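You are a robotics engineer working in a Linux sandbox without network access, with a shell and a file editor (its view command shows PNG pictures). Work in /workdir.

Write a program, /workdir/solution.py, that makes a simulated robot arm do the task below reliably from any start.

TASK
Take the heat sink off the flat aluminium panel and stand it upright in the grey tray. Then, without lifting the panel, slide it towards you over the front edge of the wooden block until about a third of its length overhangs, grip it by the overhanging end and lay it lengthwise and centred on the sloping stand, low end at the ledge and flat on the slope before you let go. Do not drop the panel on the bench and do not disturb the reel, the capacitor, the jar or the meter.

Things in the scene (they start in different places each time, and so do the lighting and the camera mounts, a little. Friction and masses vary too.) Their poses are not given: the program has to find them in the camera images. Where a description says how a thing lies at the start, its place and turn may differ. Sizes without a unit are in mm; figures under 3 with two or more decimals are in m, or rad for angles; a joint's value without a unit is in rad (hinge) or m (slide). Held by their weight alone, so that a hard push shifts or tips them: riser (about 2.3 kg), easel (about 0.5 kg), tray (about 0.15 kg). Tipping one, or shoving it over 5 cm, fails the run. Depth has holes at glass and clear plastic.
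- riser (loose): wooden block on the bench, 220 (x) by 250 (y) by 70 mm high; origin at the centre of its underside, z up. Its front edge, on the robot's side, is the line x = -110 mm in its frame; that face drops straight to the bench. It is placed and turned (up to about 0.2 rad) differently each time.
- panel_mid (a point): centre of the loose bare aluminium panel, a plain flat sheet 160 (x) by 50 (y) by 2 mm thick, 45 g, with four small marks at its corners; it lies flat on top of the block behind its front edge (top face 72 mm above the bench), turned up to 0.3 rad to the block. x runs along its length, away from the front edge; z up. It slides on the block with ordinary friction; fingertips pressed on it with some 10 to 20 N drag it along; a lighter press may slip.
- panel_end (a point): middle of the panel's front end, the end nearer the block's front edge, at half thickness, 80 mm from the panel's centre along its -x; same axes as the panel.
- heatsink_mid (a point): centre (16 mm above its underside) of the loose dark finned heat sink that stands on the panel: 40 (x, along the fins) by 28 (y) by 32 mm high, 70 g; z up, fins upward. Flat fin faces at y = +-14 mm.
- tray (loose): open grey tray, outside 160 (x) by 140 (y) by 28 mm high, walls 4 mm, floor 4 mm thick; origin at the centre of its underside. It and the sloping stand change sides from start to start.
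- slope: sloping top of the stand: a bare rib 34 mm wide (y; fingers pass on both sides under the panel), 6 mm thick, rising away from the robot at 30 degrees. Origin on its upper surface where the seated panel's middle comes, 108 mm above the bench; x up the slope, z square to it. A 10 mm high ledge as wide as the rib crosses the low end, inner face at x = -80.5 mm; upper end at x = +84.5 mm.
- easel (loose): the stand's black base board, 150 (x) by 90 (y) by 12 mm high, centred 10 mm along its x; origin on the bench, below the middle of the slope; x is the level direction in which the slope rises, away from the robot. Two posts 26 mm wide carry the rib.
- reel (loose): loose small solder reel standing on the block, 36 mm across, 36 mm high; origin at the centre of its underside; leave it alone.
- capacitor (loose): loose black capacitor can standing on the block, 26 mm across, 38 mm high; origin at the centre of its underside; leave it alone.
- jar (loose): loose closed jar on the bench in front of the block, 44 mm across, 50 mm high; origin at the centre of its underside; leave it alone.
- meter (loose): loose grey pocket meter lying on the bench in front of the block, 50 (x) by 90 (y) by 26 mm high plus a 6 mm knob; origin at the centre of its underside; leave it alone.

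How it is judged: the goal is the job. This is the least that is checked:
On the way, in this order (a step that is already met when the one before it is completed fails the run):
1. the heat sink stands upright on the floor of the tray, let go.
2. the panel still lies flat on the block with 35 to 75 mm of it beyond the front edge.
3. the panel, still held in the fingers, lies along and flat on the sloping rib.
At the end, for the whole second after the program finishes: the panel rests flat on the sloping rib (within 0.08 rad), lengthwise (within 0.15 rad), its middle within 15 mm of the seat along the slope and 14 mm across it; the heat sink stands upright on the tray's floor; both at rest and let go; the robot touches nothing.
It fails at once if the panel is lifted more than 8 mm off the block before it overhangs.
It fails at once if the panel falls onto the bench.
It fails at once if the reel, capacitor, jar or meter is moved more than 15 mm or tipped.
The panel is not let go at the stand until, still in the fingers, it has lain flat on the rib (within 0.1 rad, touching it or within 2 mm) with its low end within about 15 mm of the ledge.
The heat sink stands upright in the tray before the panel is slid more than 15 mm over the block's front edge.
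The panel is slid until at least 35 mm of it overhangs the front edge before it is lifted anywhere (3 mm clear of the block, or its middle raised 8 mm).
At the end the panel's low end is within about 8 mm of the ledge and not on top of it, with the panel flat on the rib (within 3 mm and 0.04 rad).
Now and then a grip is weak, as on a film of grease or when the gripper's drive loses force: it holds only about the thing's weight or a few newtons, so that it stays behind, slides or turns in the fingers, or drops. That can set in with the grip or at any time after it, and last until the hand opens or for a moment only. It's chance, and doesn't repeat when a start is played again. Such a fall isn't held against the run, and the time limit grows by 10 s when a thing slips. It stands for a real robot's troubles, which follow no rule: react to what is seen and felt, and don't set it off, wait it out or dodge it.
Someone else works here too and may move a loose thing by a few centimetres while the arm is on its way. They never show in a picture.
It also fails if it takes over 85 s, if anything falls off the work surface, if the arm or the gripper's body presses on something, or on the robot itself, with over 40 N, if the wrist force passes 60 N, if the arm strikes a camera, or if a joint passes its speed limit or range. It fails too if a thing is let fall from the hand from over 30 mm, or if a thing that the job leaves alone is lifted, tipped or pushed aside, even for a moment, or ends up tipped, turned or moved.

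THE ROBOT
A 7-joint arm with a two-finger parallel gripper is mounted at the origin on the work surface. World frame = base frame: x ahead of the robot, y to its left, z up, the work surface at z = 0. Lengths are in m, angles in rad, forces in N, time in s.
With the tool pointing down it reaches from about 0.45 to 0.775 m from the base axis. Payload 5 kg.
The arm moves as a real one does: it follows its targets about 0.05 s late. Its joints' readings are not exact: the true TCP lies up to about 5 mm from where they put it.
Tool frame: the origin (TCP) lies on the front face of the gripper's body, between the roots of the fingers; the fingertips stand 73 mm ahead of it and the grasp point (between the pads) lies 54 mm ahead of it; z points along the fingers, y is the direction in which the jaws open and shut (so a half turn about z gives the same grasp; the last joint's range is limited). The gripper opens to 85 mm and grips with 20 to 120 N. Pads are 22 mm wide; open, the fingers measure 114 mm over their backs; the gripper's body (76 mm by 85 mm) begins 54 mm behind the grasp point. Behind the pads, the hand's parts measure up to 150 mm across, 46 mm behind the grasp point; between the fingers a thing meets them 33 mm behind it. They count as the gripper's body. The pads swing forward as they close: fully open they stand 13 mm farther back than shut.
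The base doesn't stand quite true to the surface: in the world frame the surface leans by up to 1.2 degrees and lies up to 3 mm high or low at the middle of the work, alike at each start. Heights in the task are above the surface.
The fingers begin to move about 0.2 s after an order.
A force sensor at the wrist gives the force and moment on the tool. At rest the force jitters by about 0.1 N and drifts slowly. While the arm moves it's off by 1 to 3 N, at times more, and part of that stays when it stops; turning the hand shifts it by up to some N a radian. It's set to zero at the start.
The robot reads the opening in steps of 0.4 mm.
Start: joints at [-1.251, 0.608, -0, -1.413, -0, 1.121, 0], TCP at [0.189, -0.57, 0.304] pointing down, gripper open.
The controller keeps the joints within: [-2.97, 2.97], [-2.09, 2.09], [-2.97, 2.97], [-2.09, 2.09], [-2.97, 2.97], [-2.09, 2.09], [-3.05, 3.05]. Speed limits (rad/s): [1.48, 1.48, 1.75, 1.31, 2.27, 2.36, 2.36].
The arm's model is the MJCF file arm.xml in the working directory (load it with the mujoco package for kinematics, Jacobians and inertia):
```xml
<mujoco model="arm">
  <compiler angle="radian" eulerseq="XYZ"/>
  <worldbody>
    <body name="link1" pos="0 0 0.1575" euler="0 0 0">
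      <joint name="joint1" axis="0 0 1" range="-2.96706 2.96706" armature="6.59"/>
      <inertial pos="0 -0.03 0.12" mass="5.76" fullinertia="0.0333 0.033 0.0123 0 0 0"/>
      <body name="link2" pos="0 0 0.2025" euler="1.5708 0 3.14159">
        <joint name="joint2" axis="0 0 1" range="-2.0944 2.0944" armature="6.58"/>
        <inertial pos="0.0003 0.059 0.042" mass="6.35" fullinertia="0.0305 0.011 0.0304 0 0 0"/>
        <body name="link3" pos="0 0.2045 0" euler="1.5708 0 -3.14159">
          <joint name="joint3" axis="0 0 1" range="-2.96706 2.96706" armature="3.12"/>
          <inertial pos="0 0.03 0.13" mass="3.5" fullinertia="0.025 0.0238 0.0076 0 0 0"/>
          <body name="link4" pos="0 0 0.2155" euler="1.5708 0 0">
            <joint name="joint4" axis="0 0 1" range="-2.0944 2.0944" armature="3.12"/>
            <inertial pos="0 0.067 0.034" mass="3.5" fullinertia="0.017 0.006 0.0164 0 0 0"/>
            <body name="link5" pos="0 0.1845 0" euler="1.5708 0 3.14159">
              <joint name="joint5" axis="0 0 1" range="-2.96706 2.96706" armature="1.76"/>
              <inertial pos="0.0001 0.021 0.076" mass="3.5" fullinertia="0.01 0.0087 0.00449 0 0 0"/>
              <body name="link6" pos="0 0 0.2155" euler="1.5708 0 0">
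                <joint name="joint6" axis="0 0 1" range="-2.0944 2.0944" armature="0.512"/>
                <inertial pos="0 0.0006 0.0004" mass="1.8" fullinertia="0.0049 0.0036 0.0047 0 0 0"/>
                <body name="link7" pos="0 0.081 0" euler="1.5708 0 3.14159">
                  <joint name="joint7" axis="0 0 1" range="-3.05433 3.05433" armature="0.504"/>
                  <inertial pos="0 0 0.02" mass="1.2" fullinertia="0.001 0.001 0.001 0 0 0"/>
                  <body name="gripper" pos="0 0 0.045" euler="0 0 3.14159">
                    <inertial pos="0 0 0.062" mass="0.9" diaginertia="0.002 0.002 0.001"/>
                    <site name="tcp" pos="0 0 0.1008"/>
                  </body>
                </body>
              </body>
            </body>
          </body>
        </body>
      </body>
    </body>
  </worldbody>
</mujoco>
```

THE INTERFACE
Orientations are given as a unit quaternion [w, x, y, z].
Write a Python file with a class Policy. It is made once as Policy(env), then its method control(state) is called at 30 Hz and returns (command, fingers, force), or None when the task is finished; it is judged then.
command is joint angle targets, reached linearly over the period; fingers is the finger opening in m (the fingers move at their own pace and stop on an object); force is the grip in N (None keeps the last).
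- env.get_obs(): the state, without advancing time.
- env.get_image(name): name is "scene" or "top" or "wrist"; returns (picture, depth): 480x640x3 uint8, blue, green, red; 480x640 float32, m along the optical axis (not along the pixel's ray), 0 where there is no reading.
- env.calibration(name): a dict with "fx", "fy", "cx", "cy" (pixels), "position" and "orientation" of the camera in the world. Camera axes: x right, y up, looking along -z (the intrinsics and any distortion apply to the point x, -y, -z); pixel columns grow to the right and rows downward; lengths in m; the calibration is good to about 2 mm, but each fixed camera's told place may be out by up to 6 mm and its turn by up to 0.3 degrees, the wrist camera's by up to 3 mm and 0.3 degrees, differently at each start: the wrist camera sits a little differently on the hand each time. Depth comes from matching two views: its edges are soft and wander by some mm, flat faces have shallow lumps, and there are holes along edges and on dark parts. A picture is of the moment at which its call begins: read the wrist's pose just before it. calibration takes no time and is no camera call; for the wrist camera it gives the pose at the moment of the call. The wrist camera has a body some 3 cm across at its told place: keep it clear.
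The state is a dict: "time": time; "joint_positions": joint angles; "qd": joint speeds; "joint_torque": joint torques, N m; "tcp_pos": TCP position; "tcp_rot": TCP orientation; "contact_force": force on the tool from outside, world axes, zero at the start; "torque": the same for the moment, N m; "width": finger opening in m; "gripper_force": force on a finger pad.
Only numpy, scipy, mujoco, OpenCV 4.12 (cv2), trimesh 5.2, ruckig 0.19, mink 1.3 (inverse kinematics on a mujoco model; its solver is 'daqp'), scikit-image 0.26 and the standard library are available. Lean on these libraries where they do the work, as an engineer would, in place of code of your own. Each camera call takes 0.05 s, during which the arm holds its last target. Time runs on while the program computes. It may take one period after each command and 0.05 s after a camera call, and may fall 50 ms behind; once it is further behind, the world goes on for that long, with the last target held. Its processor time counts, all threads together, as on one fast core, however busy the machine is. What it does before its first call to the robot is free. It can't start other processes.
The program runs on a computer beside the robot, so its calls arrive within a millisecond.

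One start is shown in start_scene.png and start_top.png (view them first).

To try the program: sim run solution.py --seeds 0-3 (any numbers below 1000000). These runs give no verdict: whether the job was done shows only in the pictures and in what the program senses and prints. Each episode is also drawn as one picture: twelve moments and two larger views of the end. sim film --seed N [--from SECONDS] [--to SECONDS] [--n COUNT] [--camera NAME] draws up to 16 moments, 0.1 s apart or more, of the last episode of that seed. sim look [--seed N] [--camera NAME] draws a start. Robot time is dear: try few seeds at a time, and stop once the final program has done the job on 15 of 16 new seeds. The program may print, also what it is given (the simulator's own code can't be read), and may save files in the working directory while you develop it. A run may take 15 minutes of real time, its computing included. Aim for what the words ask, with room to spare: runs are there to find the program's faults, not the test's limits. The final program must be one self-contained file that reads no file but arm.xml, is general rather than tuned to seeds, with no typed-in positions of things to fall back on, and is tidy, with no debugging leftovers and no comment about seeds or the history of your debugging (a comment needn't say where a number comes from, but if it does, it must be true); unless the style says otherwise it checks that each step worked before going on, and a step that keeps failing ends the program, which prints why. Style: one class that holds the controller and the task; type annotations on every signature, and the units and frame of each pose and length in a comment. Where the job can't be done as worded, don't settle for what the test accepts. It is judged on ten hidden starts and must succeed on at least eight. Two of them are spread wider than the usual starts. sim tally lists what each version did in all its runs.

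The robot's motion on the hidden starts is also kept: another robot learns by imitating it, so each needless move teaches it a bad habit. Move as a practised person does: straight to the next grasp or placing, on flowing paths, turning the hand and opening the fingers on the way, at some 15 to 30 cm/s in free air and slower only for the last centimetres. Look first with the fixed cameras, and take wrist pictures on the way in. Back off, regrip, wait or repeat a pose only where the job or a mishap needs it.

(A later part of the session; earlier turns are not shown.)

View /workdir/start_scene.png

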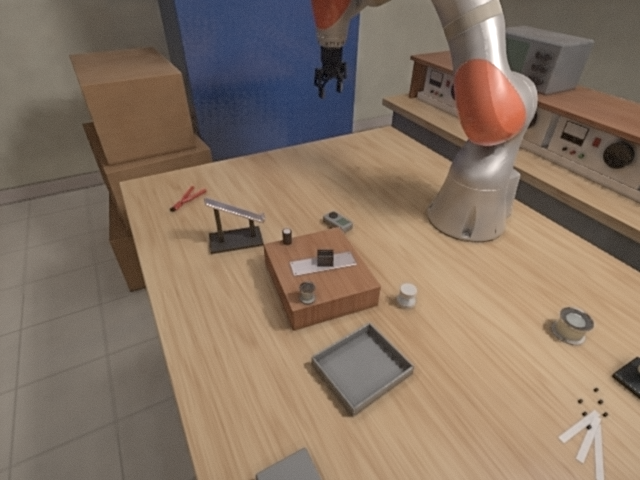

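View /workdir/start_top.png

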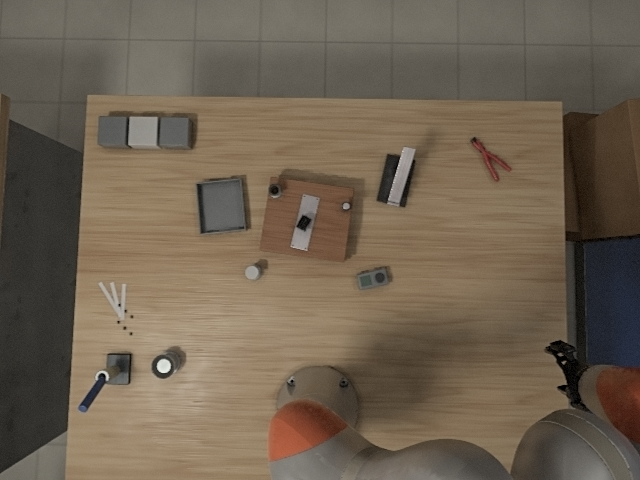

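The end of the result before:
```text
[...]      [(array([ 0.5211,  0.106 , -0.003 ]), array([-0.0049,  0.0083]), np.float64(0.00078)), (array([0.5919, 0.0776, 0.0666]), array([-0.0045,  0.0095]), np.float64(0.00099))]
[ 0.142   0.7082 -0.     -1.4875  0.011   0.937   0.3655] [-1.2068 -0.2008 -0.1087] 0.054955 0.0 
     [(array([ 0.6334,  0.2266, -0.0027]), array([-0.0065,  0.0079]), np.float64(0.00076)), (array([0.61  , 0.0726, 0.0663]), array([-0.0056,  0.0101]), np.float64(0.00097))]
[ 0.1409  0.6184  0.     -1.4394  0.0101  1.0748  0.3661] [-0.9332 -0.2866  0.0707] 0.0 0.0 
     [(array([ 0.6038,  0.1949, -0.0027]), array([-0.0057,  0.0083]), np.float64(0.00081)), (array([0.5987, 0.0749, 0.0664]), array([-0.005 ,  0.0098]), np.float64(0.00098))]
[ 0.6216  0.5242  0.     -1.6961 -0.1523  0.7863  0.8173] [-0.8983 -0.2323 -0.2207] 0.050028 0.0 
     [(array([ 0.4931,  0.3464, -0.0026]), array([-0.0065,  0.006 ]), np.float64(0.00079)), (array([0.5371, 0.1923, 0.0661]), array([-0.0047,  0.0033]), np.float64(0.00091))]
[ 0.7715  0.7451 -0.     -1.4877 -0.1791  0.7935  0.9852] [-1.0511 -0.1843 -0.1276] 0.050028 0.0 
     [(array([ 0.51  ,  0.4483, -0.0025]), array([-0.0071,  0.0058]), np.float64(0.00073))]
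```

```bash
cd /workdir; cat > solution.py <<'E'
"""Heat sink into the tray; panel over the block's edge and onto the sloping stand.

Lengths are in m, angles in rad, forces in N and times in s throughout.
Bench frame: the world frame tilted and shifted so that the bench top is z = 0.
A pose is a 4x4 matrix, in the bench frame unless a comment names another frame.
A hand pose is (x, y, z, yaw, pitch) in the bench frame: the point where the shut
fingertips meet, the heading of the hand's camera side, and how far the fingers
point from straight down towards that heading.
"""
from typing import Any, Generator, Optional

import cv2
import mink
import mujoco
import numpy as np
from ruckig import InputParameter, OutputParameter, Result, Ruckig, Synchronization
from scipy.spatial.transform import Rotation

Array = np.ndarray
Shot = dict[str, Any]  # one picture with its depth and camera pose, see Policy.snap
Steps = Generator[None, None, Any]  # a part of the job; yields once per control period

PERIOD = 1 / 30  # s
FLIP = np.diag([1.0, -1.0, -1.0, 1.0])  # half turn about x
UP = np.array([0.0, 0.0, 1.0])

# Sizes in m, each in the thing's own frame.
BLOCK = (0.220, 0.250, 0.070)
PANEL = (0.160, 0.050, 0.002)
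SINK = (0.040, 0.028, 0.032)
TRAY = (0.160, 0.140, 0.028)
BOARD = (0.150, 0.090, 0.012)  # the stand's base board
TRAY_FLOOR = 0.004  # m above the bench
BOARD_SHIFT = 0.010  # m, the board's centre along the stand's x
SEAT_HEIGHT = 0.108  # m above the bench
SLOPE = np.pi / 6  # rad
LEDGE_X = -0.0805  # m, the ledge's inner face in the slope's frame
TIP = 0.073  # m, shut fingertips along the tool's z

# Choices of the plan.
FAST, NEAR, SLIDE, CREEP = 0.28, 0.12, 0.07, 0.012  # m/s
CLEAR = 0.130  # m above the bench: passes over everything that stands on the block
OVERHANG = 0.055  # m of panel beyond the block's front edge
PRESS_X = 0.015  # m, where the fingertips press, in the panel's frame
PRESS_FORCE = 14.0  # N
GRIP_X = -0.058  # m, where the pads take the panel, in the panel's frame
GRIP_DEPTH = 0.013  # m, from the panel to the shut fingertips along the fingers
GRIP_PITCH = -0.35  # rad, shares the slope's angle between taking and laying the panel
SINK_GRIP_Z = 0.010  # m, fingertips above the heat sink's underside
LEDGE_GAP = 0.003  # m, left between the panel and the ledge, along the slope
GRIP_FORCE = 50.0  # N
TRIES = 4


def pose(position: Any = (0, 0, 0), yaw: float = 0.0, pitch: float = 0.0) -> Array:
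    """Pose at position (m) whose x axis has heading yaw and rises by pitch (rad)."""
    matrix = np.eye(4)
    matrix[:3, :3] = Rotation.from_euler("ZY", [yaw, -pitch]).as_matrix()
    matrix[:3, 3] = position
    return matrix


def yaw_of(frame: Array) -> float:
    """Heading (rad) of a pose, taken from its y axis so that any pitch is allowed."""
    return float(np.arctan2(-frame[0, 1], frame[1, 1]))


def pitch_of(frame: Array) -> float:
    """Rise (rad) of a pose's x axis."""
    return float(np.arctan2(frame[2, 0], frame[2, 2]))


def hand_of(frame: Array) -> Array:
    """Hand pose (m, rad) that a pose describes."""
    return np.array([*frame[:3, 3], yaw_of(frame), pitch_of(frame)])


def raised(hand: Array, height: float) -> Array:
    """The hand pose, height (m) higher."""
    return hand + [0, 0, height, 0, 0]


def within(frame: Array, points: Array) -> Array:
    """Points (m) expressed in the given frame."""
    return (points - frame[:3, 3]) @ frame[:3, :3]


def cloud(shot: Shot, step: int) -> tuple[Array, Array]:
    """Points (m, bench frame) and colours of every step-th pixel that has a depth."""
    rows, cols = np.nonzero(shot["depth"][::step, ::step])
    rows, cols = rows * step, cols * step
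    rays = np.column_stack([cols, rows, np.ones(len(rows))]) @ np.linalg.inv(shot["lens"]).T
    local = rays * shot["depth"][rows, cols, None]
    return local @ shot["camera"][:3, :3].T + shot["camera"][:3, 3], shot["image"][rows, cols]


def fit_plane(points: Array, tolerances: tuple[float, ...]) -> Array:
    """Plane z = a x + b y + c (m) through points, dropping outliers at each tolerance (m)."""
    design = np.column_stack([points[:, :2], np.ones(len(points))])
    plane = np.linalg.lstsq(design, points[:, 2], rcond=None)[0]
    for tolerance in tolerances:
        keep = np.abs(design @ plane - points[:, 2]) < tolerance
        plane = np.linalg.lstsq(design[keep], points[keep, 2], rcond=None)[0]
    return plane


def plane_pose(plane: Array) -> Array:
    """Pose whose xy plane is z = a x + b y + c (m), in the frame of that equation."""
    frame = pose((0, 0, plane[2]))
    frame[:3, :3] = Rotation.from_euler("YX", [-np.arctan(plane[0]), np.arctan(plane[1])]).as_matrix()
    return frame


def warmth(colours: Array) -> Array:
    """How much red outweighs blue: high on wood, in shadow too, and low on grey or black."""
    blue, red = colours[..., 0].astype(np.float32), colours[..., 2].astype(np.float32)
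    return (red - blue) / (red + blue + 8)


def greyness(shot: Shot, colours: Array) -> Array:
    """From 1 on grey or black to -1 on wood, under the light of this picture."""
    return np.clip((0.6 - warmth(colours) / shot["wood"]) / 0.25, -1, 1)


def rectify(shot: Shot, plane: Array, half: Array, cell: float) -> tuple[Array, Array]:
    """Picture laid on a pose's xy plane, half (m) to each side, in square cells (m).

    Also gives how far (m) the seen surface stands above the plane; NaN without a depth.
    """
    nx, ny = np.round(half / cell).astype(int)
    grid = np.array([[cell, 0, -cell * nx], [0, cell, -cell * ny], [0, 0, 0], [0, 0, 1]])
    warp = shot["lens"] @ (np.linalg.inv(shot["camera"]) @ plane)[:3] @ grid
    shape = (2 * nx + 1, 2 * ny + 1)
    image = cv2.warpPerspective(shot["image"], warp, shape, flags=cv2.INTER_LINEAR | cv2.WARP_INVERSE_MAP)
    depth = cv2.warpPerspective(shot["depth"], warp, shape, flags=cv2.INTER_NEAREST | cv2.WARP_INVERSE_MAP)
    to_plane = warp[2, 0] * np.arange(shape[0]) + warp[2, 1] * np.arange(shape[1])[:, None] + warp[2, 2]
    eye_height = within(plane, shot["camera"][:3, 3])[2]
    return image, np.where(depth > 0, (1 - depth / to_plane) * eye_height, np.nan)


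def face_map(shot: Shot, plane: Array, half: Array, cell: float, margin: float, grey: bool) -> Array:
    """Map of a face lying within margin (m) of a plane: 1 on it, -1 off it, NaN where hidden."""
    image, rise = rectify(shot, plane, half, cell)
    evidence = np.clip(2 + 2 * rise / margin, -1, 1)
    if grey:
        evidence = np.fmin(evidence, greyness(shot, image))
    covered = (rise > margin).astype(np.uint8)
    hidden = cv2.dilate(covered, np.ones((3, 3), np.uint8)) > 0
    hidden |= (cv2.dilate(covered, np.ones((9, 9), np.uint8)) > 0) & np.isnan(rise)
    hidden |= cv2.erode(image.max(axis=2), np.ones((3, 3), np.uint8)) == 0
    return np.where(hidden, np.nan, evidence).astype(np.float32)


def match_rectangle(evidence: Array, cell: float, size: tuple, yaws: Array) -> tuple[Array, float]:
    """Best place of a rectangle (m) in a face map, as a pose in the map's frame.

    The score is 1 for a perfect fit wholly in sight and falls with what is hidden or wrong.
    """
    band = max(0.012, 3 * cell)  # m of surroundings that must be off the face
    reach = int((np.hypot(*size[:2]) / 2 + band) / cell)
    y, x = np.mgrid[-reach:reach + 1, -reach:reach + 1].astype(np.float32) * cell
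    evidence = np.nan_to_num(evidence)
    best, best_score = np.eye(4), -np.inf
    for yaw in yaws:
        cos, sin = float(np.cos(yaw)), float(np.sin(yaw))
        outside = np.maximum(np.abs(x * cos + y * sin) - size[0] / 2, np.abs(y * cos - x * sin) - size[1] / 2)
        template = np.clip(-2 * outside / cell, -1, 1) * (outside < band)
        scores = cv2.filter2D(evidence, -1, template / np.abs(template).sum(), borderType=cv2.BORDER_CONSTANT)
        _, score, _, (col, row) = cv2.minMaxLoc(scores)
        if score > best_score:
            place = ((col - evidence.shape[1] // 2) * cell, (row - evidence.shape[0] // 2) * cell, 0)
            best, best_score = pose(place, yaw), score
    return best, best_score


def fit_edges(evidence: Array, cell: float, size: tuple) -> tuple[Array, Array]:
    """Refine a rectangle (m) that lies roughly centred and square in a face map.

    Gives its pose in the map's frame, and the length (m) of ends and of sides that was seen.
    """
    span = max(5, round(0.007 / cell))  # cells searched to each side of an edge
    rows, offsets = [], []
    for axis, grid in enumerate((evidence, evidence.T)):
        middle, extent = grid.shape[1] // 2, int(size[1 - axis] / 2 / cell) - 2
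        along = np.arange(-extent, extent + 1)
        for sign in (-1, 1):
            edge = round(size[axis] / 2 / cell)
            profile = grid[grid.shape[0] // 2 + along][:, middle + sign * (edge + np.arange(-span, span + 1))]
            seen = np.isfinite(profile).all(axis=1) & (profile[:, 0] > 0.3) & (profile[:, -1] < -0.3)
            offsets.append(sign * ((edge + profile[seen].sum(axis=1) / 2) * cell - size[axis] / 2))
            row = np.zeros((seen.sum(), 3))
            row[:, axis], row[:, 2] = 1, along[seen] * cell * (1 if axis else -1)
            rows.append(row)
    design, offset = np.vstack(rows), np.concatenate(offsets)
    weight = np.ones(len(offset))
    for _ in range(6):
        weighted = design.T * weight
        shift = np.linalg.solve(weighted @ design + np.diag([1e-2, 1e-2, 1e-4]), weighted @ offset)
        weight = 1 / (1 + ((design @ shift - offset) / (1.5 * cell)) ** 2)
    return pose((shift[0], shift[1], 0), shift[2]), (weight > 0.4) @ design[:, :2] * cell


def locate(shot: Shot, guess: Array, size: tuple, margin: float, grey: bool,
           search: Any = 0.06, turn: float = 0.3) -> tuple[Array, float, Array]:
    """Pose of a rectangular face within search (m) and turn (rad) of a guess, in its plane.

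    Also gives the score of the match and the length (m) of ends and sides that was seen.
    """
    half = np.array(size[:2]) / 2
    cell = max(0.003, half.min() / 22, np.max(search) / 100)
    evidence = face_map(shot, guess, half + search + 0.015, cell, margin, grey)
    place, score = match_rectangle(evidence, cell, size, np.linspace(-turn, turn, 2 * round(turn / 0.07) + 1))
    found = guess @ place
    cell = max(np.linalg.norm(found[:3, 3] - shot["camera"][:3, 3]) / 500, half.max() / 120)
    for _ in range(2):
        place, seen = fit_edges(face_map(shot, found, half + 0.008 + 7 * cell, cell, margin, grey), cell, size)
        found = found @ place
    return found, score, seen


def level(shot: Shot, near: Array, height: float) -> float:
    """Height (m) at which this picture shows the surface that should lie at height, around near (m)."""
    points = cloud(shot, 6)[0]
    points = points[np.abs(points[:, 2] - height) < 0.011]
    if len(points) < 100:
        return height
    nearest = np.argsort(np.linalg.norm(points[:, :2] - near[:2], axis=1))[:max(100, len(points) // 2)]
    return float(np.median(points[nearest, 2]))


def levelled(shot: Shot, guess: Array, surface: float, height: float) -> Array:
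    """The guess, put height (m) above the surface (m) as this picture shows it."""
    return pose((*guess[:2, 3], level(shot, guess[:3, 3], surface) + height), yaw_of(guess))


class Policy:
    """Controller and task. The task is a generator that steers a jerk-limited hand path."""

    def __init__(self, env: Any) -> None:
        cv2.setNumThreads(1)
        model = mujoco.MjModel.from_xml_path("arm.xml")
        self.arm = mink.Configuration(model)
        self.reach = mink.FrameTask("tcp", "site", position_cost=1.0, orientation_cost=0.3, lm_damping=0.1)
        self.elbow = mink.PostureTask(model, cost=[0, 0, 0.02, 0, 0, 0, 0])
        self.elbow.set_target(np.zeros(model.nq))
        speeds = 0.8 * np.array([1.48, 1.48, 1.75, 1.31, 2.27, 2.36, 2.36])  # rad/s
        self.limits = [
            mink.ConfigurationLimit(model, min_distance_from_limits=0.03),
            mink.VelocityLimit(model, {f"joint{i + 1}": speed for i, speed in enumerate(speeds)}),
        ]
        self.planner = Ruckig(5, PERIOD)
        self.path, self.path_next = InputParameter(5), OutputParameter(5)
        self.path.synchronization = Synchronization.Phase
        self.path.max_acceleration = [0.7, 0.7, 0.7, 2.5, 2.0]  # m/s2 and rad/s2
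        self.path.max_jerk = [5.0, 5.0, 5.0, 15.0, 12.0]  # m/s3 and rad/s3
        self.arrived = False
        self.press_depth = 0.0  # m below the path, set by the force control while sliding

        self.env = env
        self.state = env.get_obs()
        self.arm.update(self.state["joint_positions"])
        self.opening = float(self.state["width"])  # m
        self.bench = np.eye(4)  # the bench frame in the world frame
        # Poses of the top faces of the block, the panel, the tray and the stand's board,
        # and of the heat sink's underside.
        self.block = self.panel = self.tray = self.board = self.sink = np.eye(4)
        self.job = self.run()

    # Controller

    def control(self, state: dict[str, Any]) -> Optional[tuple[Array, float, float]]:
        """Advance the job by one period; gives joint targets (rad), opening (m) and grip (N)."""
        self.state = state
        try:
            next(self.job)
        except StopIteration:
            return None
        except RuntimeError as reason:
            print(f"Stopped at {state['time']:.1f} s: {reason}")
            return None
        self.arrived = self.planner.update(self.path, self.path_next) == Result.Finished
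        self.path_next.pass_to_input(self.path)
        hand = raised(self.hand(), -self.press_depth)
        tcp = self.bench @ pose(hand[:3], *hand[3:]) @ pose((0, 0, TIP)) @ FLIP  # world frame
        self.reach.set_target(mink.SE3.from_matrix(tcp))
        for _ in range(2):
            speed = mink.solve_ik(self.arm, [self.reach, self.elbow], PERIOD / 2, "daqp", 1e-6, limits=self.limits)
            self.arm.integrate_inplace(speed, PERIOD / 2)
        return self.arm.q.copy(), self.opening, GRIP_FORCE

    def hand(self) -> Array:
        """The commanded hand pose."""
        return np.array(self.path.current_position)

    def fingertips(self) -> Array:
        """The measured hand pose as a matrix: x to the camera side, z back up the fingers."""
        tcp = pose(self.state["tcp_pos"])
        tcp[:3, :3] = Rotation.from_quat(self.state["tcp_rot"], scalar_first=True).as_matrix()
        return np.linalg.inv(self.bench) @ tcp @ FLIP @ pose((0, 0, -TIP))

    def force(self) -> Array:
        """Force (N) on the hand, in the bench frame."""
        return self.state["contact_force"] @ self.bench[:3, :3]

    def halt(self, hand: Array) -> None:
        """Put the path at rest at a hand pose."""
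        self.path.current_position = self.path.target_position = list(hand)
        self.path.current_velocity = self.path.current_acceleration = [0.0] * 5
        self.press_depth = 0.0

    def aim(self, goal: Array, speed: float) -> None:
        """Send the hand to a hand pose at up to speed (m/s), without a stop if it is moving."""
        way = np.abs(goal[:3] - self.hand()[:3]) + 1e-9
        self.path.max_velocity = [speed * way.max() / np.linalg.norm(way)] * 3 + [1.0, 0.7]
        self.path.target_position = list(goal)
        self.arrived = False

    def move(self, goal: Array, speed: float, early: float = 0.0) -> Steps:
        """Move to a hand pose; ends early (m) before it, so that the next move blends in."""
        self.aim(goal, speed)
        while not self.arrived and np.linalg.norm((goal - self.hand()) * [1, 1, 1, 0.1, 0.1]) >= early:
            yield
            if np.linalg.norm(self.force()) > 30:
                raise RuntimeError("the hand ran into something")

    def wait(self, duration: float) -> Steps:
        """Let duration (s) pass."""
        for _ in range(round(duration / PERIOD)):
            yield

    def touch(self, goal: Array, direction: Array, threshold: float) -> Steps:
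        """Come onto a surface expected at a hand pose, along a unit direction (bench frame).

        Gives how far (m) beyond the goal a force of threshold (N) was met, None if it never was.
        """
        step = np.append(direction, [0, 0])
        yield from self.move(goal - 0.004 * step, NEAR, early=0.0015)
        self.aim(goal + 0.010 * step, CREEP)
        unloaded = self.force()
        while not self.arrived:
            yield
            push = (unloaded - self.force()) @ direction
            if push > threshold:
                self.halt(self.hand())
                return float((self.hand() - goal) @ step)
        return None

    def grip(self, size: float) -> Steps:
        """Shut the fingers; true if they stop on something of about size (m)."""
        self.opening = 0.0
        yield from self.wait(0.3)
        widths = []
        while len(widths) < 4 or (np.ptp(widths[-4:]) > 0.0005 and len(widths) < 60):
            widths.append(self.state["width"])
            yield
        return self.holds(size)

    def holds(self, size: float) -> bool:
        """Whether the fingers stand at about size (m)."""
        return abs(self.state["width"] - size) < 0.005

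    def release(self, opening: float) -> Steps:
        """Open the fingers to opening (m), going on once they are clear of the thing."""
        clear = min(self.state["width"] + 0.008, opening - 0.002)
        self.opening = opening
        for _ in range(45):
            if self.state["width"] > clear:
                return
            yield
        raise RuntimeError("the fingers do not open")

    # Perception

    def snap(self, name: str = "wrist") -> Shot:
        """Take a picture. Its camera pose has x right, y down and z ahead."""
        told = self.env.calibration(name)
        image, depth = self.env.get_image(name)
        camera = pose(told["position"])
        camera[:3, :3] = Rotation.from_quat(told["orientation"], scalar_first=True).as_matrix()
        lens = np.array([[told["fx"], 0, told["cx"]], [0, told["fy"], told["cy"]], [0, 0, 1]])
        shot = {"image": image, "depth": depth, "lens": lens, "camera": np.linalg.inv(self.bench) @ camera @ FLIP}
        points, colours = cloud(shot, 8)
        shot["wood"] = float(np.percentile(warmth(colours[np.abs(points[:, 2] - 0.03) < 0.06]), 70))
        return shot

    def survey(self) -> None:
        """Find the bench's plane and every thing with the fixed cameras."""
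        top, planes = self.snap("top"), []
        for shot in (top, self.snap("scene")):
            points = cloud(shot, 6)[0]
            distance = np.linalg.norm(points[:, :2], axis=1)
            on_bench = (points[:, 0] > 0.2) & (distance < 0.85) & (np.abs(points[:, 2]) < 0.03)
            planes.append(fit_plane(points[on_bench], (0.012, 0.007, 0.006)))
        self.bench = plane_pose(np.mean(planes, axis=0))
        top["camera"] = np.linalg.inv(plane_pose(planes[0])) @ top["camera"]

        reach = np.array([0.25, 0.55])  # m to each side of the middle of the arm's reach
        self.block, score, _ = locate(top, pose((0.6, 0, BLOCK[2])), BLOCK, 0.035, False, reach, 0.42)
        if score < 0.6:
            raise RuntimeError("the block is not in sight")
        self.panel, score, _ = locate(top, self.block @ pose((0, 0, PANEL[2])), PANEL, 0.015, True, 0.07, 0.49)
        if score < 0.4:
            raise RuntimeError("the panel is not in sight")
        self.tray, score, _ = locate(top, pose((0.6, 0, 0.016)), TRAY, 0.028, True, reach, 0.7)
        if score < 0.5:
            raise RuntimeError("the tray is not in sight")

        half, cell = np.array([0.08, 0.04]), 0.002
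        brightness = rectify(top, self.panel @ pose((0, 0, 0.022)), half, cell)[0].max(axis=2).astype(np.float32)
        dark = np.clip(2.75 - 5 * brightness / np.median(brightness), -1, 1)
        self.sink = self.panel @ match_rectangle(dark, cell, SINK, np.linspace(-0.6, 0.6, 13))[0]
        self.board = self.find_rib(top) @ pose((BOARD_SHIFT, 0, BOARD[2]))

    def find_rib(self, shot: Shot) -> Array:
        """Rough pose of the stand's foot point, from the sloping strip that its rib makes."""
        points = cloud(shot, 1)[0]
        points = points[(np.abs(points[:, 2] - SEAT_HEIGHT) < 0.055) & (points[:, 0] > 0.3)]
        points = points[(np.abs(within(self.block, points)[:, :2]) > np.array(BLOCK[:2]) / 2 + 0.015).any(axis=1)]
        cells = ((points[:, :2] - points[:, :2].min(axis=0)) / 0.008).astype(int)
        filled = np.zeros(cells.max(axis=0) + 1, np.uint8)
        filled[tuple(cells.T)] = 1
        labels = cv2.connectedComponents(filled)[1][tuple(cells.T)]
        for label in np.argsort(-np.bincount(labels))[:12]:
            strip = points[labels == label]
            if len(strip) < 150:
                break
            centre = strip.mean(axis=0)
            _, spread, axes = np.linalg.svd(strip - centre, full_matrices=False)
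            rise = axes[0] * np.sign(axes[0, 2])
            if abs(np.arcsin(rise[2]) - SLOPE) < 0.2 and 0.035 < spread[0] / np.sqrt(len(strip)) < 0.065:
                return pose((*centre[:2], 0), np.arctan2(rise[1], rise[0]))
        raise RuntimeError("the stand is not in sight")

    def see_sink(self, shot: Shot, surface: float) -> bool:
        """Update the heat sink, standing about surface (m) above the bench, from a wrist picture."""
        points, colours = cloud(shot, 2)
        base = level(shot, self.sink[:3, 3], surface)
        height = points[:, 2] - base
        near = np.linalg.norm(points[:, :2] - self.sink[:2, 3], axis=1) < 0.09
        points = points[near & (height > 0.022) & (height < 0.042)]
        if len(points) < 50:
            return False
        cells = ((points[:, :2] - points[:, :2].min(axis=0)) / 0.006).astype(int)
        filled = np.zeros(cells.max(axis=0) + 1, np.uint8)
        filled[tuple(cells.T)] = 1
        labels = cv2.connectedComponents(filled)[1][tuple(cells.T)]
        for label in np.argsort(-np.bincount(labels)):
            blob = points[labels == label]
            if len(blob) < 50:
                break
            centre, sides, angle = cv2.minAreaRect(blob[:, :2].astype(np.float32))
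            yaw = np.radians(angle) + (np.pi / 2 if sides[0] < sides[1] else 0)
            yaw = (yaw + np.pi / 2) % np.pi - np.pi / 2
            top = np.percentile(blob[:, 2], 90) - base
            if abs(max(sides) - SINK[0]) < 0.006 and abs(min(sides) - SINK[1]) < 0.005 and top < 0.036:
                self.sink = pose((*centre, base + PANEL[2]), yaw)
                return True
        return False

    def see_block(self, shot: Shot) -> None:
        """Update the block from a wrist picture, if that shows enough of its edges."""
        found, score, seen = locate(shot, levelled(shot, self.block, BLOCK[2], 0), BLOCK, 0.02, False, 0.05, 0.21)
        if score > 0.15 and seen[0] > 0.04:
            self.block = found

    def see_panel(self, shot: Shot) -> bool:
        """Update the panel, lying on the block, from a wrist picture."""
        found, score, seen = locate(shot, levelled(shot, self.panel, BLOCK[2], PANEL[2]), PANEL, 0.008, True)
        if score < 0.2 or seen[0] < 0.012 or seen[1] < 0.05:
            return False
        self.panel = found
        return True

    def see_tray(self, shot: Shot) -> None:
        """Update the tray from a wrist picture, if that shows enough of it."""
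        found, score, _ = locate(shot, levelled(shot, self.tray, 0.0, 0.016), TRAY, 0.028, True)
        if score > 0.25:
            self.tray = found

    def see_board(self, shot: Shot) -> bool:
        """Update the stand's board from a wrist picture."""
        found, score, seen = locate(shot, levelled(shot, self.board, 0.0, BOARD[2]), BOARD, 0.012, True)
        if score < 0.08 or seen[0] < 0.008 or seen[1] < 0.04:
            return False
        self.board = found
        return True

    def see_held_panel(self, shot: Shot, held: Array) -> Optional[Array]:
        """Pose of the panel's top face in the fingertips' frame, starting from the last such pose."""
        hand = self.fingertips()
        local = within(hand @ held, cloud(shot, 4)[0])
        local = local[(np.abs(local[:, 1]) < 0.018) & (np.abs(local[:, 0]) < 0.05) & (np.abs(local[:, 2]) < 0.012)]
        if len(local) < 200:
            return None
        guess = hand @ held @ plane_pose(fit_plane(local, (0.003, 0.0015)))
        found, score, seen = locate(shot, guess, PANEL, 0.006, True, 0.02, 0.07)
        if score < 0.2 or seen[1] < 0.04:
            return None
        return np.linalg.inv(hand) @ found

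    def overhang(self) -> float:
        """How far (m) the middle of the panel's front end lies beyond the block's front edge."""
        end = self.panel @ [-PANEL[0] / 2, 0, 0, 1]
        return float(-BLOCK[0] / 2 - within(self.block, end[:3])[0])

    def seat(self) -> Array:
        """Pose of the top face of the panel when it lies on the rib, at the ledge."""
        slope = self.board @ pose((-BOARD_SHIFT, 0, SEAT_HEIGHT - BOARD[2]), pitch=SLOPE)
        return slope @ pose((LEDGE_X + LEDGE_GAP + PANEL[0] / 2, 0, PANEL[2]))

    # Task

    def run(self) -> Steps:
        """The whole job."""
        self.survey()
        self.halt(hand_of(self.fingertips()))
        yield from self.take_sink()
        yield from self.stand_sink()
        yield from self.slide_panel()
        held = yield from self.take_panel()
        yield from self.lay_panel(held)

    def take_sink(self) -> Steps:
        """Grip the heat sink by its flat faces and lift it."""
        self.opening = 0.055
        for height, speed, early in ((0.10, FAST, 0.03), (0.045, NEAR, 0.012)):
            yield from self.move(raised(hand_of(self.sink), height), speed, early)
            shot = self.snap()
            if not self.see_sink(shot, BLOCK[2]):
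                raise RuntimeError("the heat sink is not in sight")
        yield from self.move(raised(hand_of(self.sink), SINK_GRIP_Z), NEAR, 0.003)
        if not (yield from self.grip(SINK[1])):
            raise RuntimeError("missed the heat sink")
        yield from self.move(raised(self.hand(), 0.065), FAST, 0.025)

    def stand_sink(self) -> Steps:
        """Stand the held heat sink in the tray and let go."""
        yaw = self.hand()[3]
        yield from self.move(np.array([*self.tray[:2, 3], CLEAR + 0.015, yaw, 0]), FAST, 0.03)
        self.see_tray(self.snap())
        goal = np.array([*self.tray[:2, 3], self.tray[2, 3] - 0.016 + TRAY_FLOOR + SINK_GRIP_Z, yaw, 0])
        yield from self.move(raised(goal, 0.02), FAST, 0.025)
        self.see_tray(self.snap())
        if (yield from self.touch(goal, -UP, 3.0)) is None:
            raise RuntimeError("no tray floor")
        yield from self.release(0.05)
        yield from self.move(np.array([*goal[:2], CLEAR + 0.015, yaw, 0]), FAST, 0.035)
        self.snap()

    def slide_panel(self) -> Steps:
        """Drag the panel with the fingertips until it overhangs the block's front edge."""
        self.opening = 0.014
        for height, speed, early in ((0.075, FAST, 0.025), (0.025, NEAR, 0.012)):
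            yield from self.move(raised(hand_of(self.panel @ pose((PRESS_X, 0, 0))), height), speed, early)
            shot = self.snap()
            if height > 0.05:
                self.see_block(shot)
            if not self.see_panel(shot):
                raise RuntimeError("the panel is not in sight")
        unloaded = self.force()[2]
        if (yield from self.touch(hand_of(self.panel @ pose((PRESS_X, 0, 0))), -UP, 4.0)) is None:
            raise RuntimeError("no panel")
        for _ in range(8):
            self.press_depth += np.clip(2e-5 * (PRESS_FORCE - self.force()[2] + unloaded), -5e-4, 3e-4)
            yield
        way = -self.block[:3, 0] * (OVERHANG - self.overhang())
        self.aim(self.hand() + [*way, 0, 0], SLIDE)
        while not self.arrived:
            self.press_depth += np.clip(2e-5 * (PRESS_FORCE - self.force()[2] + unloaded), -5e-4, 3e-4)
            yield
        self.panel = pose(way) @ self.panel
        self.see_panel(self.snap())
        self.halt(raised(self.hand(), -self.press_depth))
        yield from self.move(raised(self.hand(), 0.025), NEAR, 0.018)

    def take_panel(self) -> Steps:
        """Grip the overhanging end across its width and lift; gives the panel in the fingertips' frame."""
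        grasp = pose((GRIP_X, 0, -PANEL[2] / 2), pitch=GRIP_PITCH) @ pose((0, 0, -GRIP_DEPTH))
        self.opening = 0.07
        yield from self.move(hand_of(self.panel @ grasp @ pose((0, 0, 0.035))), FAST, 0.008)
        shot = self.snap()
        self.see_block(shot)
        if not self.see_panel(shot):
            raise RuntimeError("the panel is not in sight")
        yield from self.move(hand_of(self.panel @ grasp), NEAR, 0.002)
        if not (yield from self.grip(PANEL[1])):
            raise RuntimeError("missed the panel")
        yield from self.move(self.hand() + [0, 0, 0.065, 0, 0.15], FAST, 0.02)
        held = self.see_held_panel(self.snap(), np.linalg.inv(grasp))
        if held is None:
            raise RuntimeError("lost the panel")
        return held

    def lay_panel(self, held: Array) -> Steps:
        """Lay the held panel on the rib, let go and draw back."""
        for height, speed, early in ((0.05, FAST, 0.012), (0.012, NEAR, 0.006)):
            yield from self.move(raised(hand_of(self.seat() @ np.linalg.inv(held)), height), speed, early)
            shot = self.snap()
            self.see_board(shot)
            held = self.see_held_panel(shot, held)
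            if held is None:
                raise RuntimeError("lost the panel")
        yield from self.touch(hand_of(self.seat() @ np.linalg.inv(held)), -UP, 3.0)
        shot = self.snap()
        self.see_board(shot)
        self.see_held_panel(shot, held)
        yield from self.release(0.07)
        yield from self.move(hand_of(self.fingertips() @ pose((0, 0, 0.06))), NEAR)
        self.snap()
E
cat > devtail.py <<'E'


# ---- dev logging ----
import pickle as _pk, time as _t, sys as _sys
np.set_printoptions(precision=4, suppress=True, linewidth=200)
_P = Policy
_loc = locate
_last = []
def locate(*a, **k):
    r = _loc(*a, **k); _last.append('sc %.2f seen %s' % (r[1], np.round(r[2]*1000))); return r
def _f(T): return '(%.1f %.1f %.1f y%.3f p%.3f)' % (*(T[:3,3]*1000), yaw_of(T), pitch_of(T))
class Policy(_P):
    def __init__(s, env):
        s.log=[]; s.shots=[]; s.txt=[]; s.name=None
        super().__init__(env)
        s.name='%d'%(abs(env.calibration('top')['position'][0])*1e6); print('ID',s.name)
    def say(s,*a): s.txt.append('%5.2f '%s.state['time']+' '.join(str(x) for x in a))
    def snap(s, name='wrist'):
        sh=super().snap(name); s.shots.append(dict(sh,name=name,t=s.state['time'],tips=s.fingertips(),by=_sys._getframe(1).f_code.co_name,mem={k:getattr(s,k) for k in('block','panel','tray','board','sink')})); return sh
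    def control(s, st):
        s.fault(st)
        t=_t.process_time()
        try: r=super().control(st)
        except Exception:
            import traceback; print(traceback.format_exc()); r=None
        s.log.append([st['time'],*st['contact_force'],st['width'],st['gripper_force'],*hand_of(s.fingertips()),*s.hand(),s.press_depth,_t.process_time()-t,*st['joint_positions'],*st['torque']])
        if r is None:
            _pk.dump(dict(log=np.array(s.log),shots=s.shots,txt=s.txt,bench=s.bench),open('data/r_%s.pkl'%s.name,'wb'))
            open('data/r_%s.txt'%s.name,'w').write('\n'.join(s.txt)+'\n')
            return r
        return s.alter(st,r)
    def fault(s,st): pass
    def alter(s,st,r): return r
def _wrap(n,attr):
    f=getattr(_P,n)
    def g(s,*a,**k):
        _last.clear(); old=getattr(s,attr) if attr else None; t=_t.process_time(); r=f(s,*a,**k); dt=(_t.process_time()-t)*1000
        new=getattr(s,attr) if attr else r
        s.say('#%d'%(len(s.shots)-1),n,'' if isinstance(r,np.ndarray) else r,_f(new) if isinstance(new,np.ndarray) and new.shape==(4,4) else '', 'd%s'%np.round((new-old)[:3,3]*1000,1) if attr else '',*_last,'%dms'%dt,
              'OH %.1f'%(s.overhang()*1000) if attr=='panel' else '', 'vs seat '+_f(np.linalg.inv(s.seat())@s.fingertips()@r) if n=='see_held_panel' and r is not None else '')
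        return r
    setattr(Policy,n,g)
for _n in dir(_P):
    if _n.startswith('see_') or _n=='survey': _wrap(_n,{'see_sink':'sink','see_block':'block','see_panel':'panel','see_tray':'tray','see_board':'board'}.get(_n))
def _wrapg(n):
    f=getattr(_P,n)
    def g(s,*a,**k):
        if n not in('touch','grip'): s.say('>>',n)
        r=yield from f(s,*a,**k)
        s.say('<<',n,'' if isinstance(r,np.ndarray) else r,'w %.1f gf %.1f'%(s.state['width']*1000,s.state['gripper_force']),'F',np.round(s.force(),1)); return r
    setattr(Policy,n,g)
import inspect as _i
for _n in dir(_P):
    if _i.isgeneratorfunction(getattr(_P,_n)) and _n not in('move','wait','run','release','press'): _wrapg(_n)
E
cat > go.sh <<'E'
#!/bin/bash
cat solution.py devtail.py $2 > dev.py
sim run dev.py --seeds $1 > out.txt 2>&1
python - <<'P'
import re,shutil,os
seed=None
for l in open('out.txt'):
    m=re.match(r'seed (\d+):',l)
    if m: seed=m[1]
    m=re.match(r'\s+ID (\d+)',l)
    if m:
        for e in('pkl','txt'):
            if os.path.exists(f'data/r_{m[1]}.{e}'): shutil.move(f'data/r_{m[1]}.{e}',f'data/s{seed}.{e}')
    elif 'printed:' not in l: print(l.rstrip().replace("(forces smoothed over 0.04 s; joint_speed as a share of its limit)",""))
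P
E
chmod +x go.sh
cat > off0.py <<'E'
import glob,pickle,time
exec(open('solution.py').read()+open('devtail.py').read())
class Env:
    def __init__(s,d):s.d=d
    def get_obs(s):return s.d['obs']
    def calibration(s,n):return s.d[n][0]
    def get_image(s,n):return s.d[n][1][0]
for f in sorted(glob.glob('data/g_*')):
    p=Policy(Env(pickle.load(open(f,'rb'))));p.survey();print(p.txt,*[_f(getattr(p,k)) for k in('block','panel','sink','tray','board')])
E
python off0.py; python -c "import matplotlib"
```

```text
ID 408613
[' 0.00 #1 survey None   sc 0.92 seen [260. 206.] sc 0.81 seen [ 83. 240.] sc 0.84 seen [259. 280.] 245ms  '] (678.7 11.5 70.0 y0.044 p0.000) (687.2 17.7 72.0 y-0.103 p0.000) (705.3 17.8 72.0 y-0.303 p0.000) (633.5 307.2 16.0 y0.006 p0.000) (571.3 -352.2 12.0 y-0.228 p0.000)
ID 395589
[' 0.00 #1 survey None   sc 0.92 seen [259. 185.] sc 0.91 seen [ 81. 266.] sc 0.85 seen [254. 295.] 422ms  '] (614.9 31.2 70.0 y-0.175 p0.000) (622.8 27.0 72.0 y0.119 p0.000) (642.9 27.4 72.0 y0.119 p0.000) (590.6 270.4 16.0 y-0.209 p0.000) (470.9 -276.4 12.0 y-0.267 p0.000)
ID 401841
[' 0.00 #1 survey None   sc 0.93 seen [259. 173.] sc 0.88 seen [ 79. 275.] sc 0.89 seen [262. 298.] 452ms  '] (597.4 -1.7 70.0 y-0.203 p0.000) (582.1 8.3 72.0 y0.020 p0.000) (598.1 6.7 72.0 y-0.280 p0.000) (493.4 425.9 16.0 y-0.300 p0.000) (613.2 -345.9 12.0 y0.168 p0.000)
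ID 384196
[' 0.00 #1 survey None   sc 0.92 seen [255.  95.] sc 0.84 seen [ 83. 250.] sc 0.88 seen [258. 302.] 468ms  '] (675.9 -35.8 70.0 y0.174 p0.000) (689.6 -38.3 72.0 y-0.041 p0.000) (697.4 -42.7 72.0 y0.159 p0.000) (632.5 261.3 16.0 y0.020 p0.000) (629.5 -265.3 12.0 y-0.037 p0.000)
ID 381098
[' 0.00 #1 survey None   sc 0.92 seen [257. 153.] sc 0.80 seen [ 80. 247.] sc 0.91 seen [257. 296.] 411ms  '] (567.7 124.7 70.0 y-0.106 p0.000) (568.8 124.2 72.0 y0.171 p0.000) (594.0 130.6 72.0 y0.171 p0.000) (478.2 415.7 16.0 y-0.129 p0.000) (628.6 -284.9 12.0 y0.204 p0.000)
ID 385230
[' 0.00 #1 survey None   sc 0.91 seen [209. 197.] sc 0.90 seen [ 82. 276.] sc 0.90 seen [262. 303.] 447ms  '] (569.5 49.4 70.0 y-0.156 p0.000) (582.7 59.4 72.0 y0.111 p0.000) (616.9 59.2 72.0 y0.111 p0.000) (502.6 315.9 16.0 y-0.022 p0.000) (515.9 -394.7 12.0 y-0.199 p0.000)
ID 394207
[' 0.00 #1 survey None   sc 0.92 seen [295. 130.] sc 0.85 seen [ 82. 259.] sc 0.90 seen [262. 301.] 447ms  '] (680.2 17.5 70.0 y-0.084 p0.000) (702.4 25.6 72.0 y-0.158 p0.000) (714.5 25.7 72.0 y-0.158 p0.000) (487.3 -356.0 16.0 y-0.162 p0.000) (566.2 326.0 12.0 y-0.287 p0.000)
ID 421358
[' 0.00 #1 survey None   sc 0.93 seen [215. 193.] sc 0.83 seen [ 80. 245.] sc 0.89 seen [256. 294.] 436ms  '] (575.3 76.0 70.0 y-0.038 p0.000) (593.4 83.9 72.0 y-0.317 p0.000) (597.1 89.0 72.0 y-0.317 p0.000) (669.3 -264.6 16.0 y0.217 p0.000) (543.5 412.3 12.0 y-0.101 p0.000)
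Traceback (most recent call last):
  File "<string>", line 1, in <module>
    import matplotlib
ModuleNotFoundError: No module named 'matplotlib'
```

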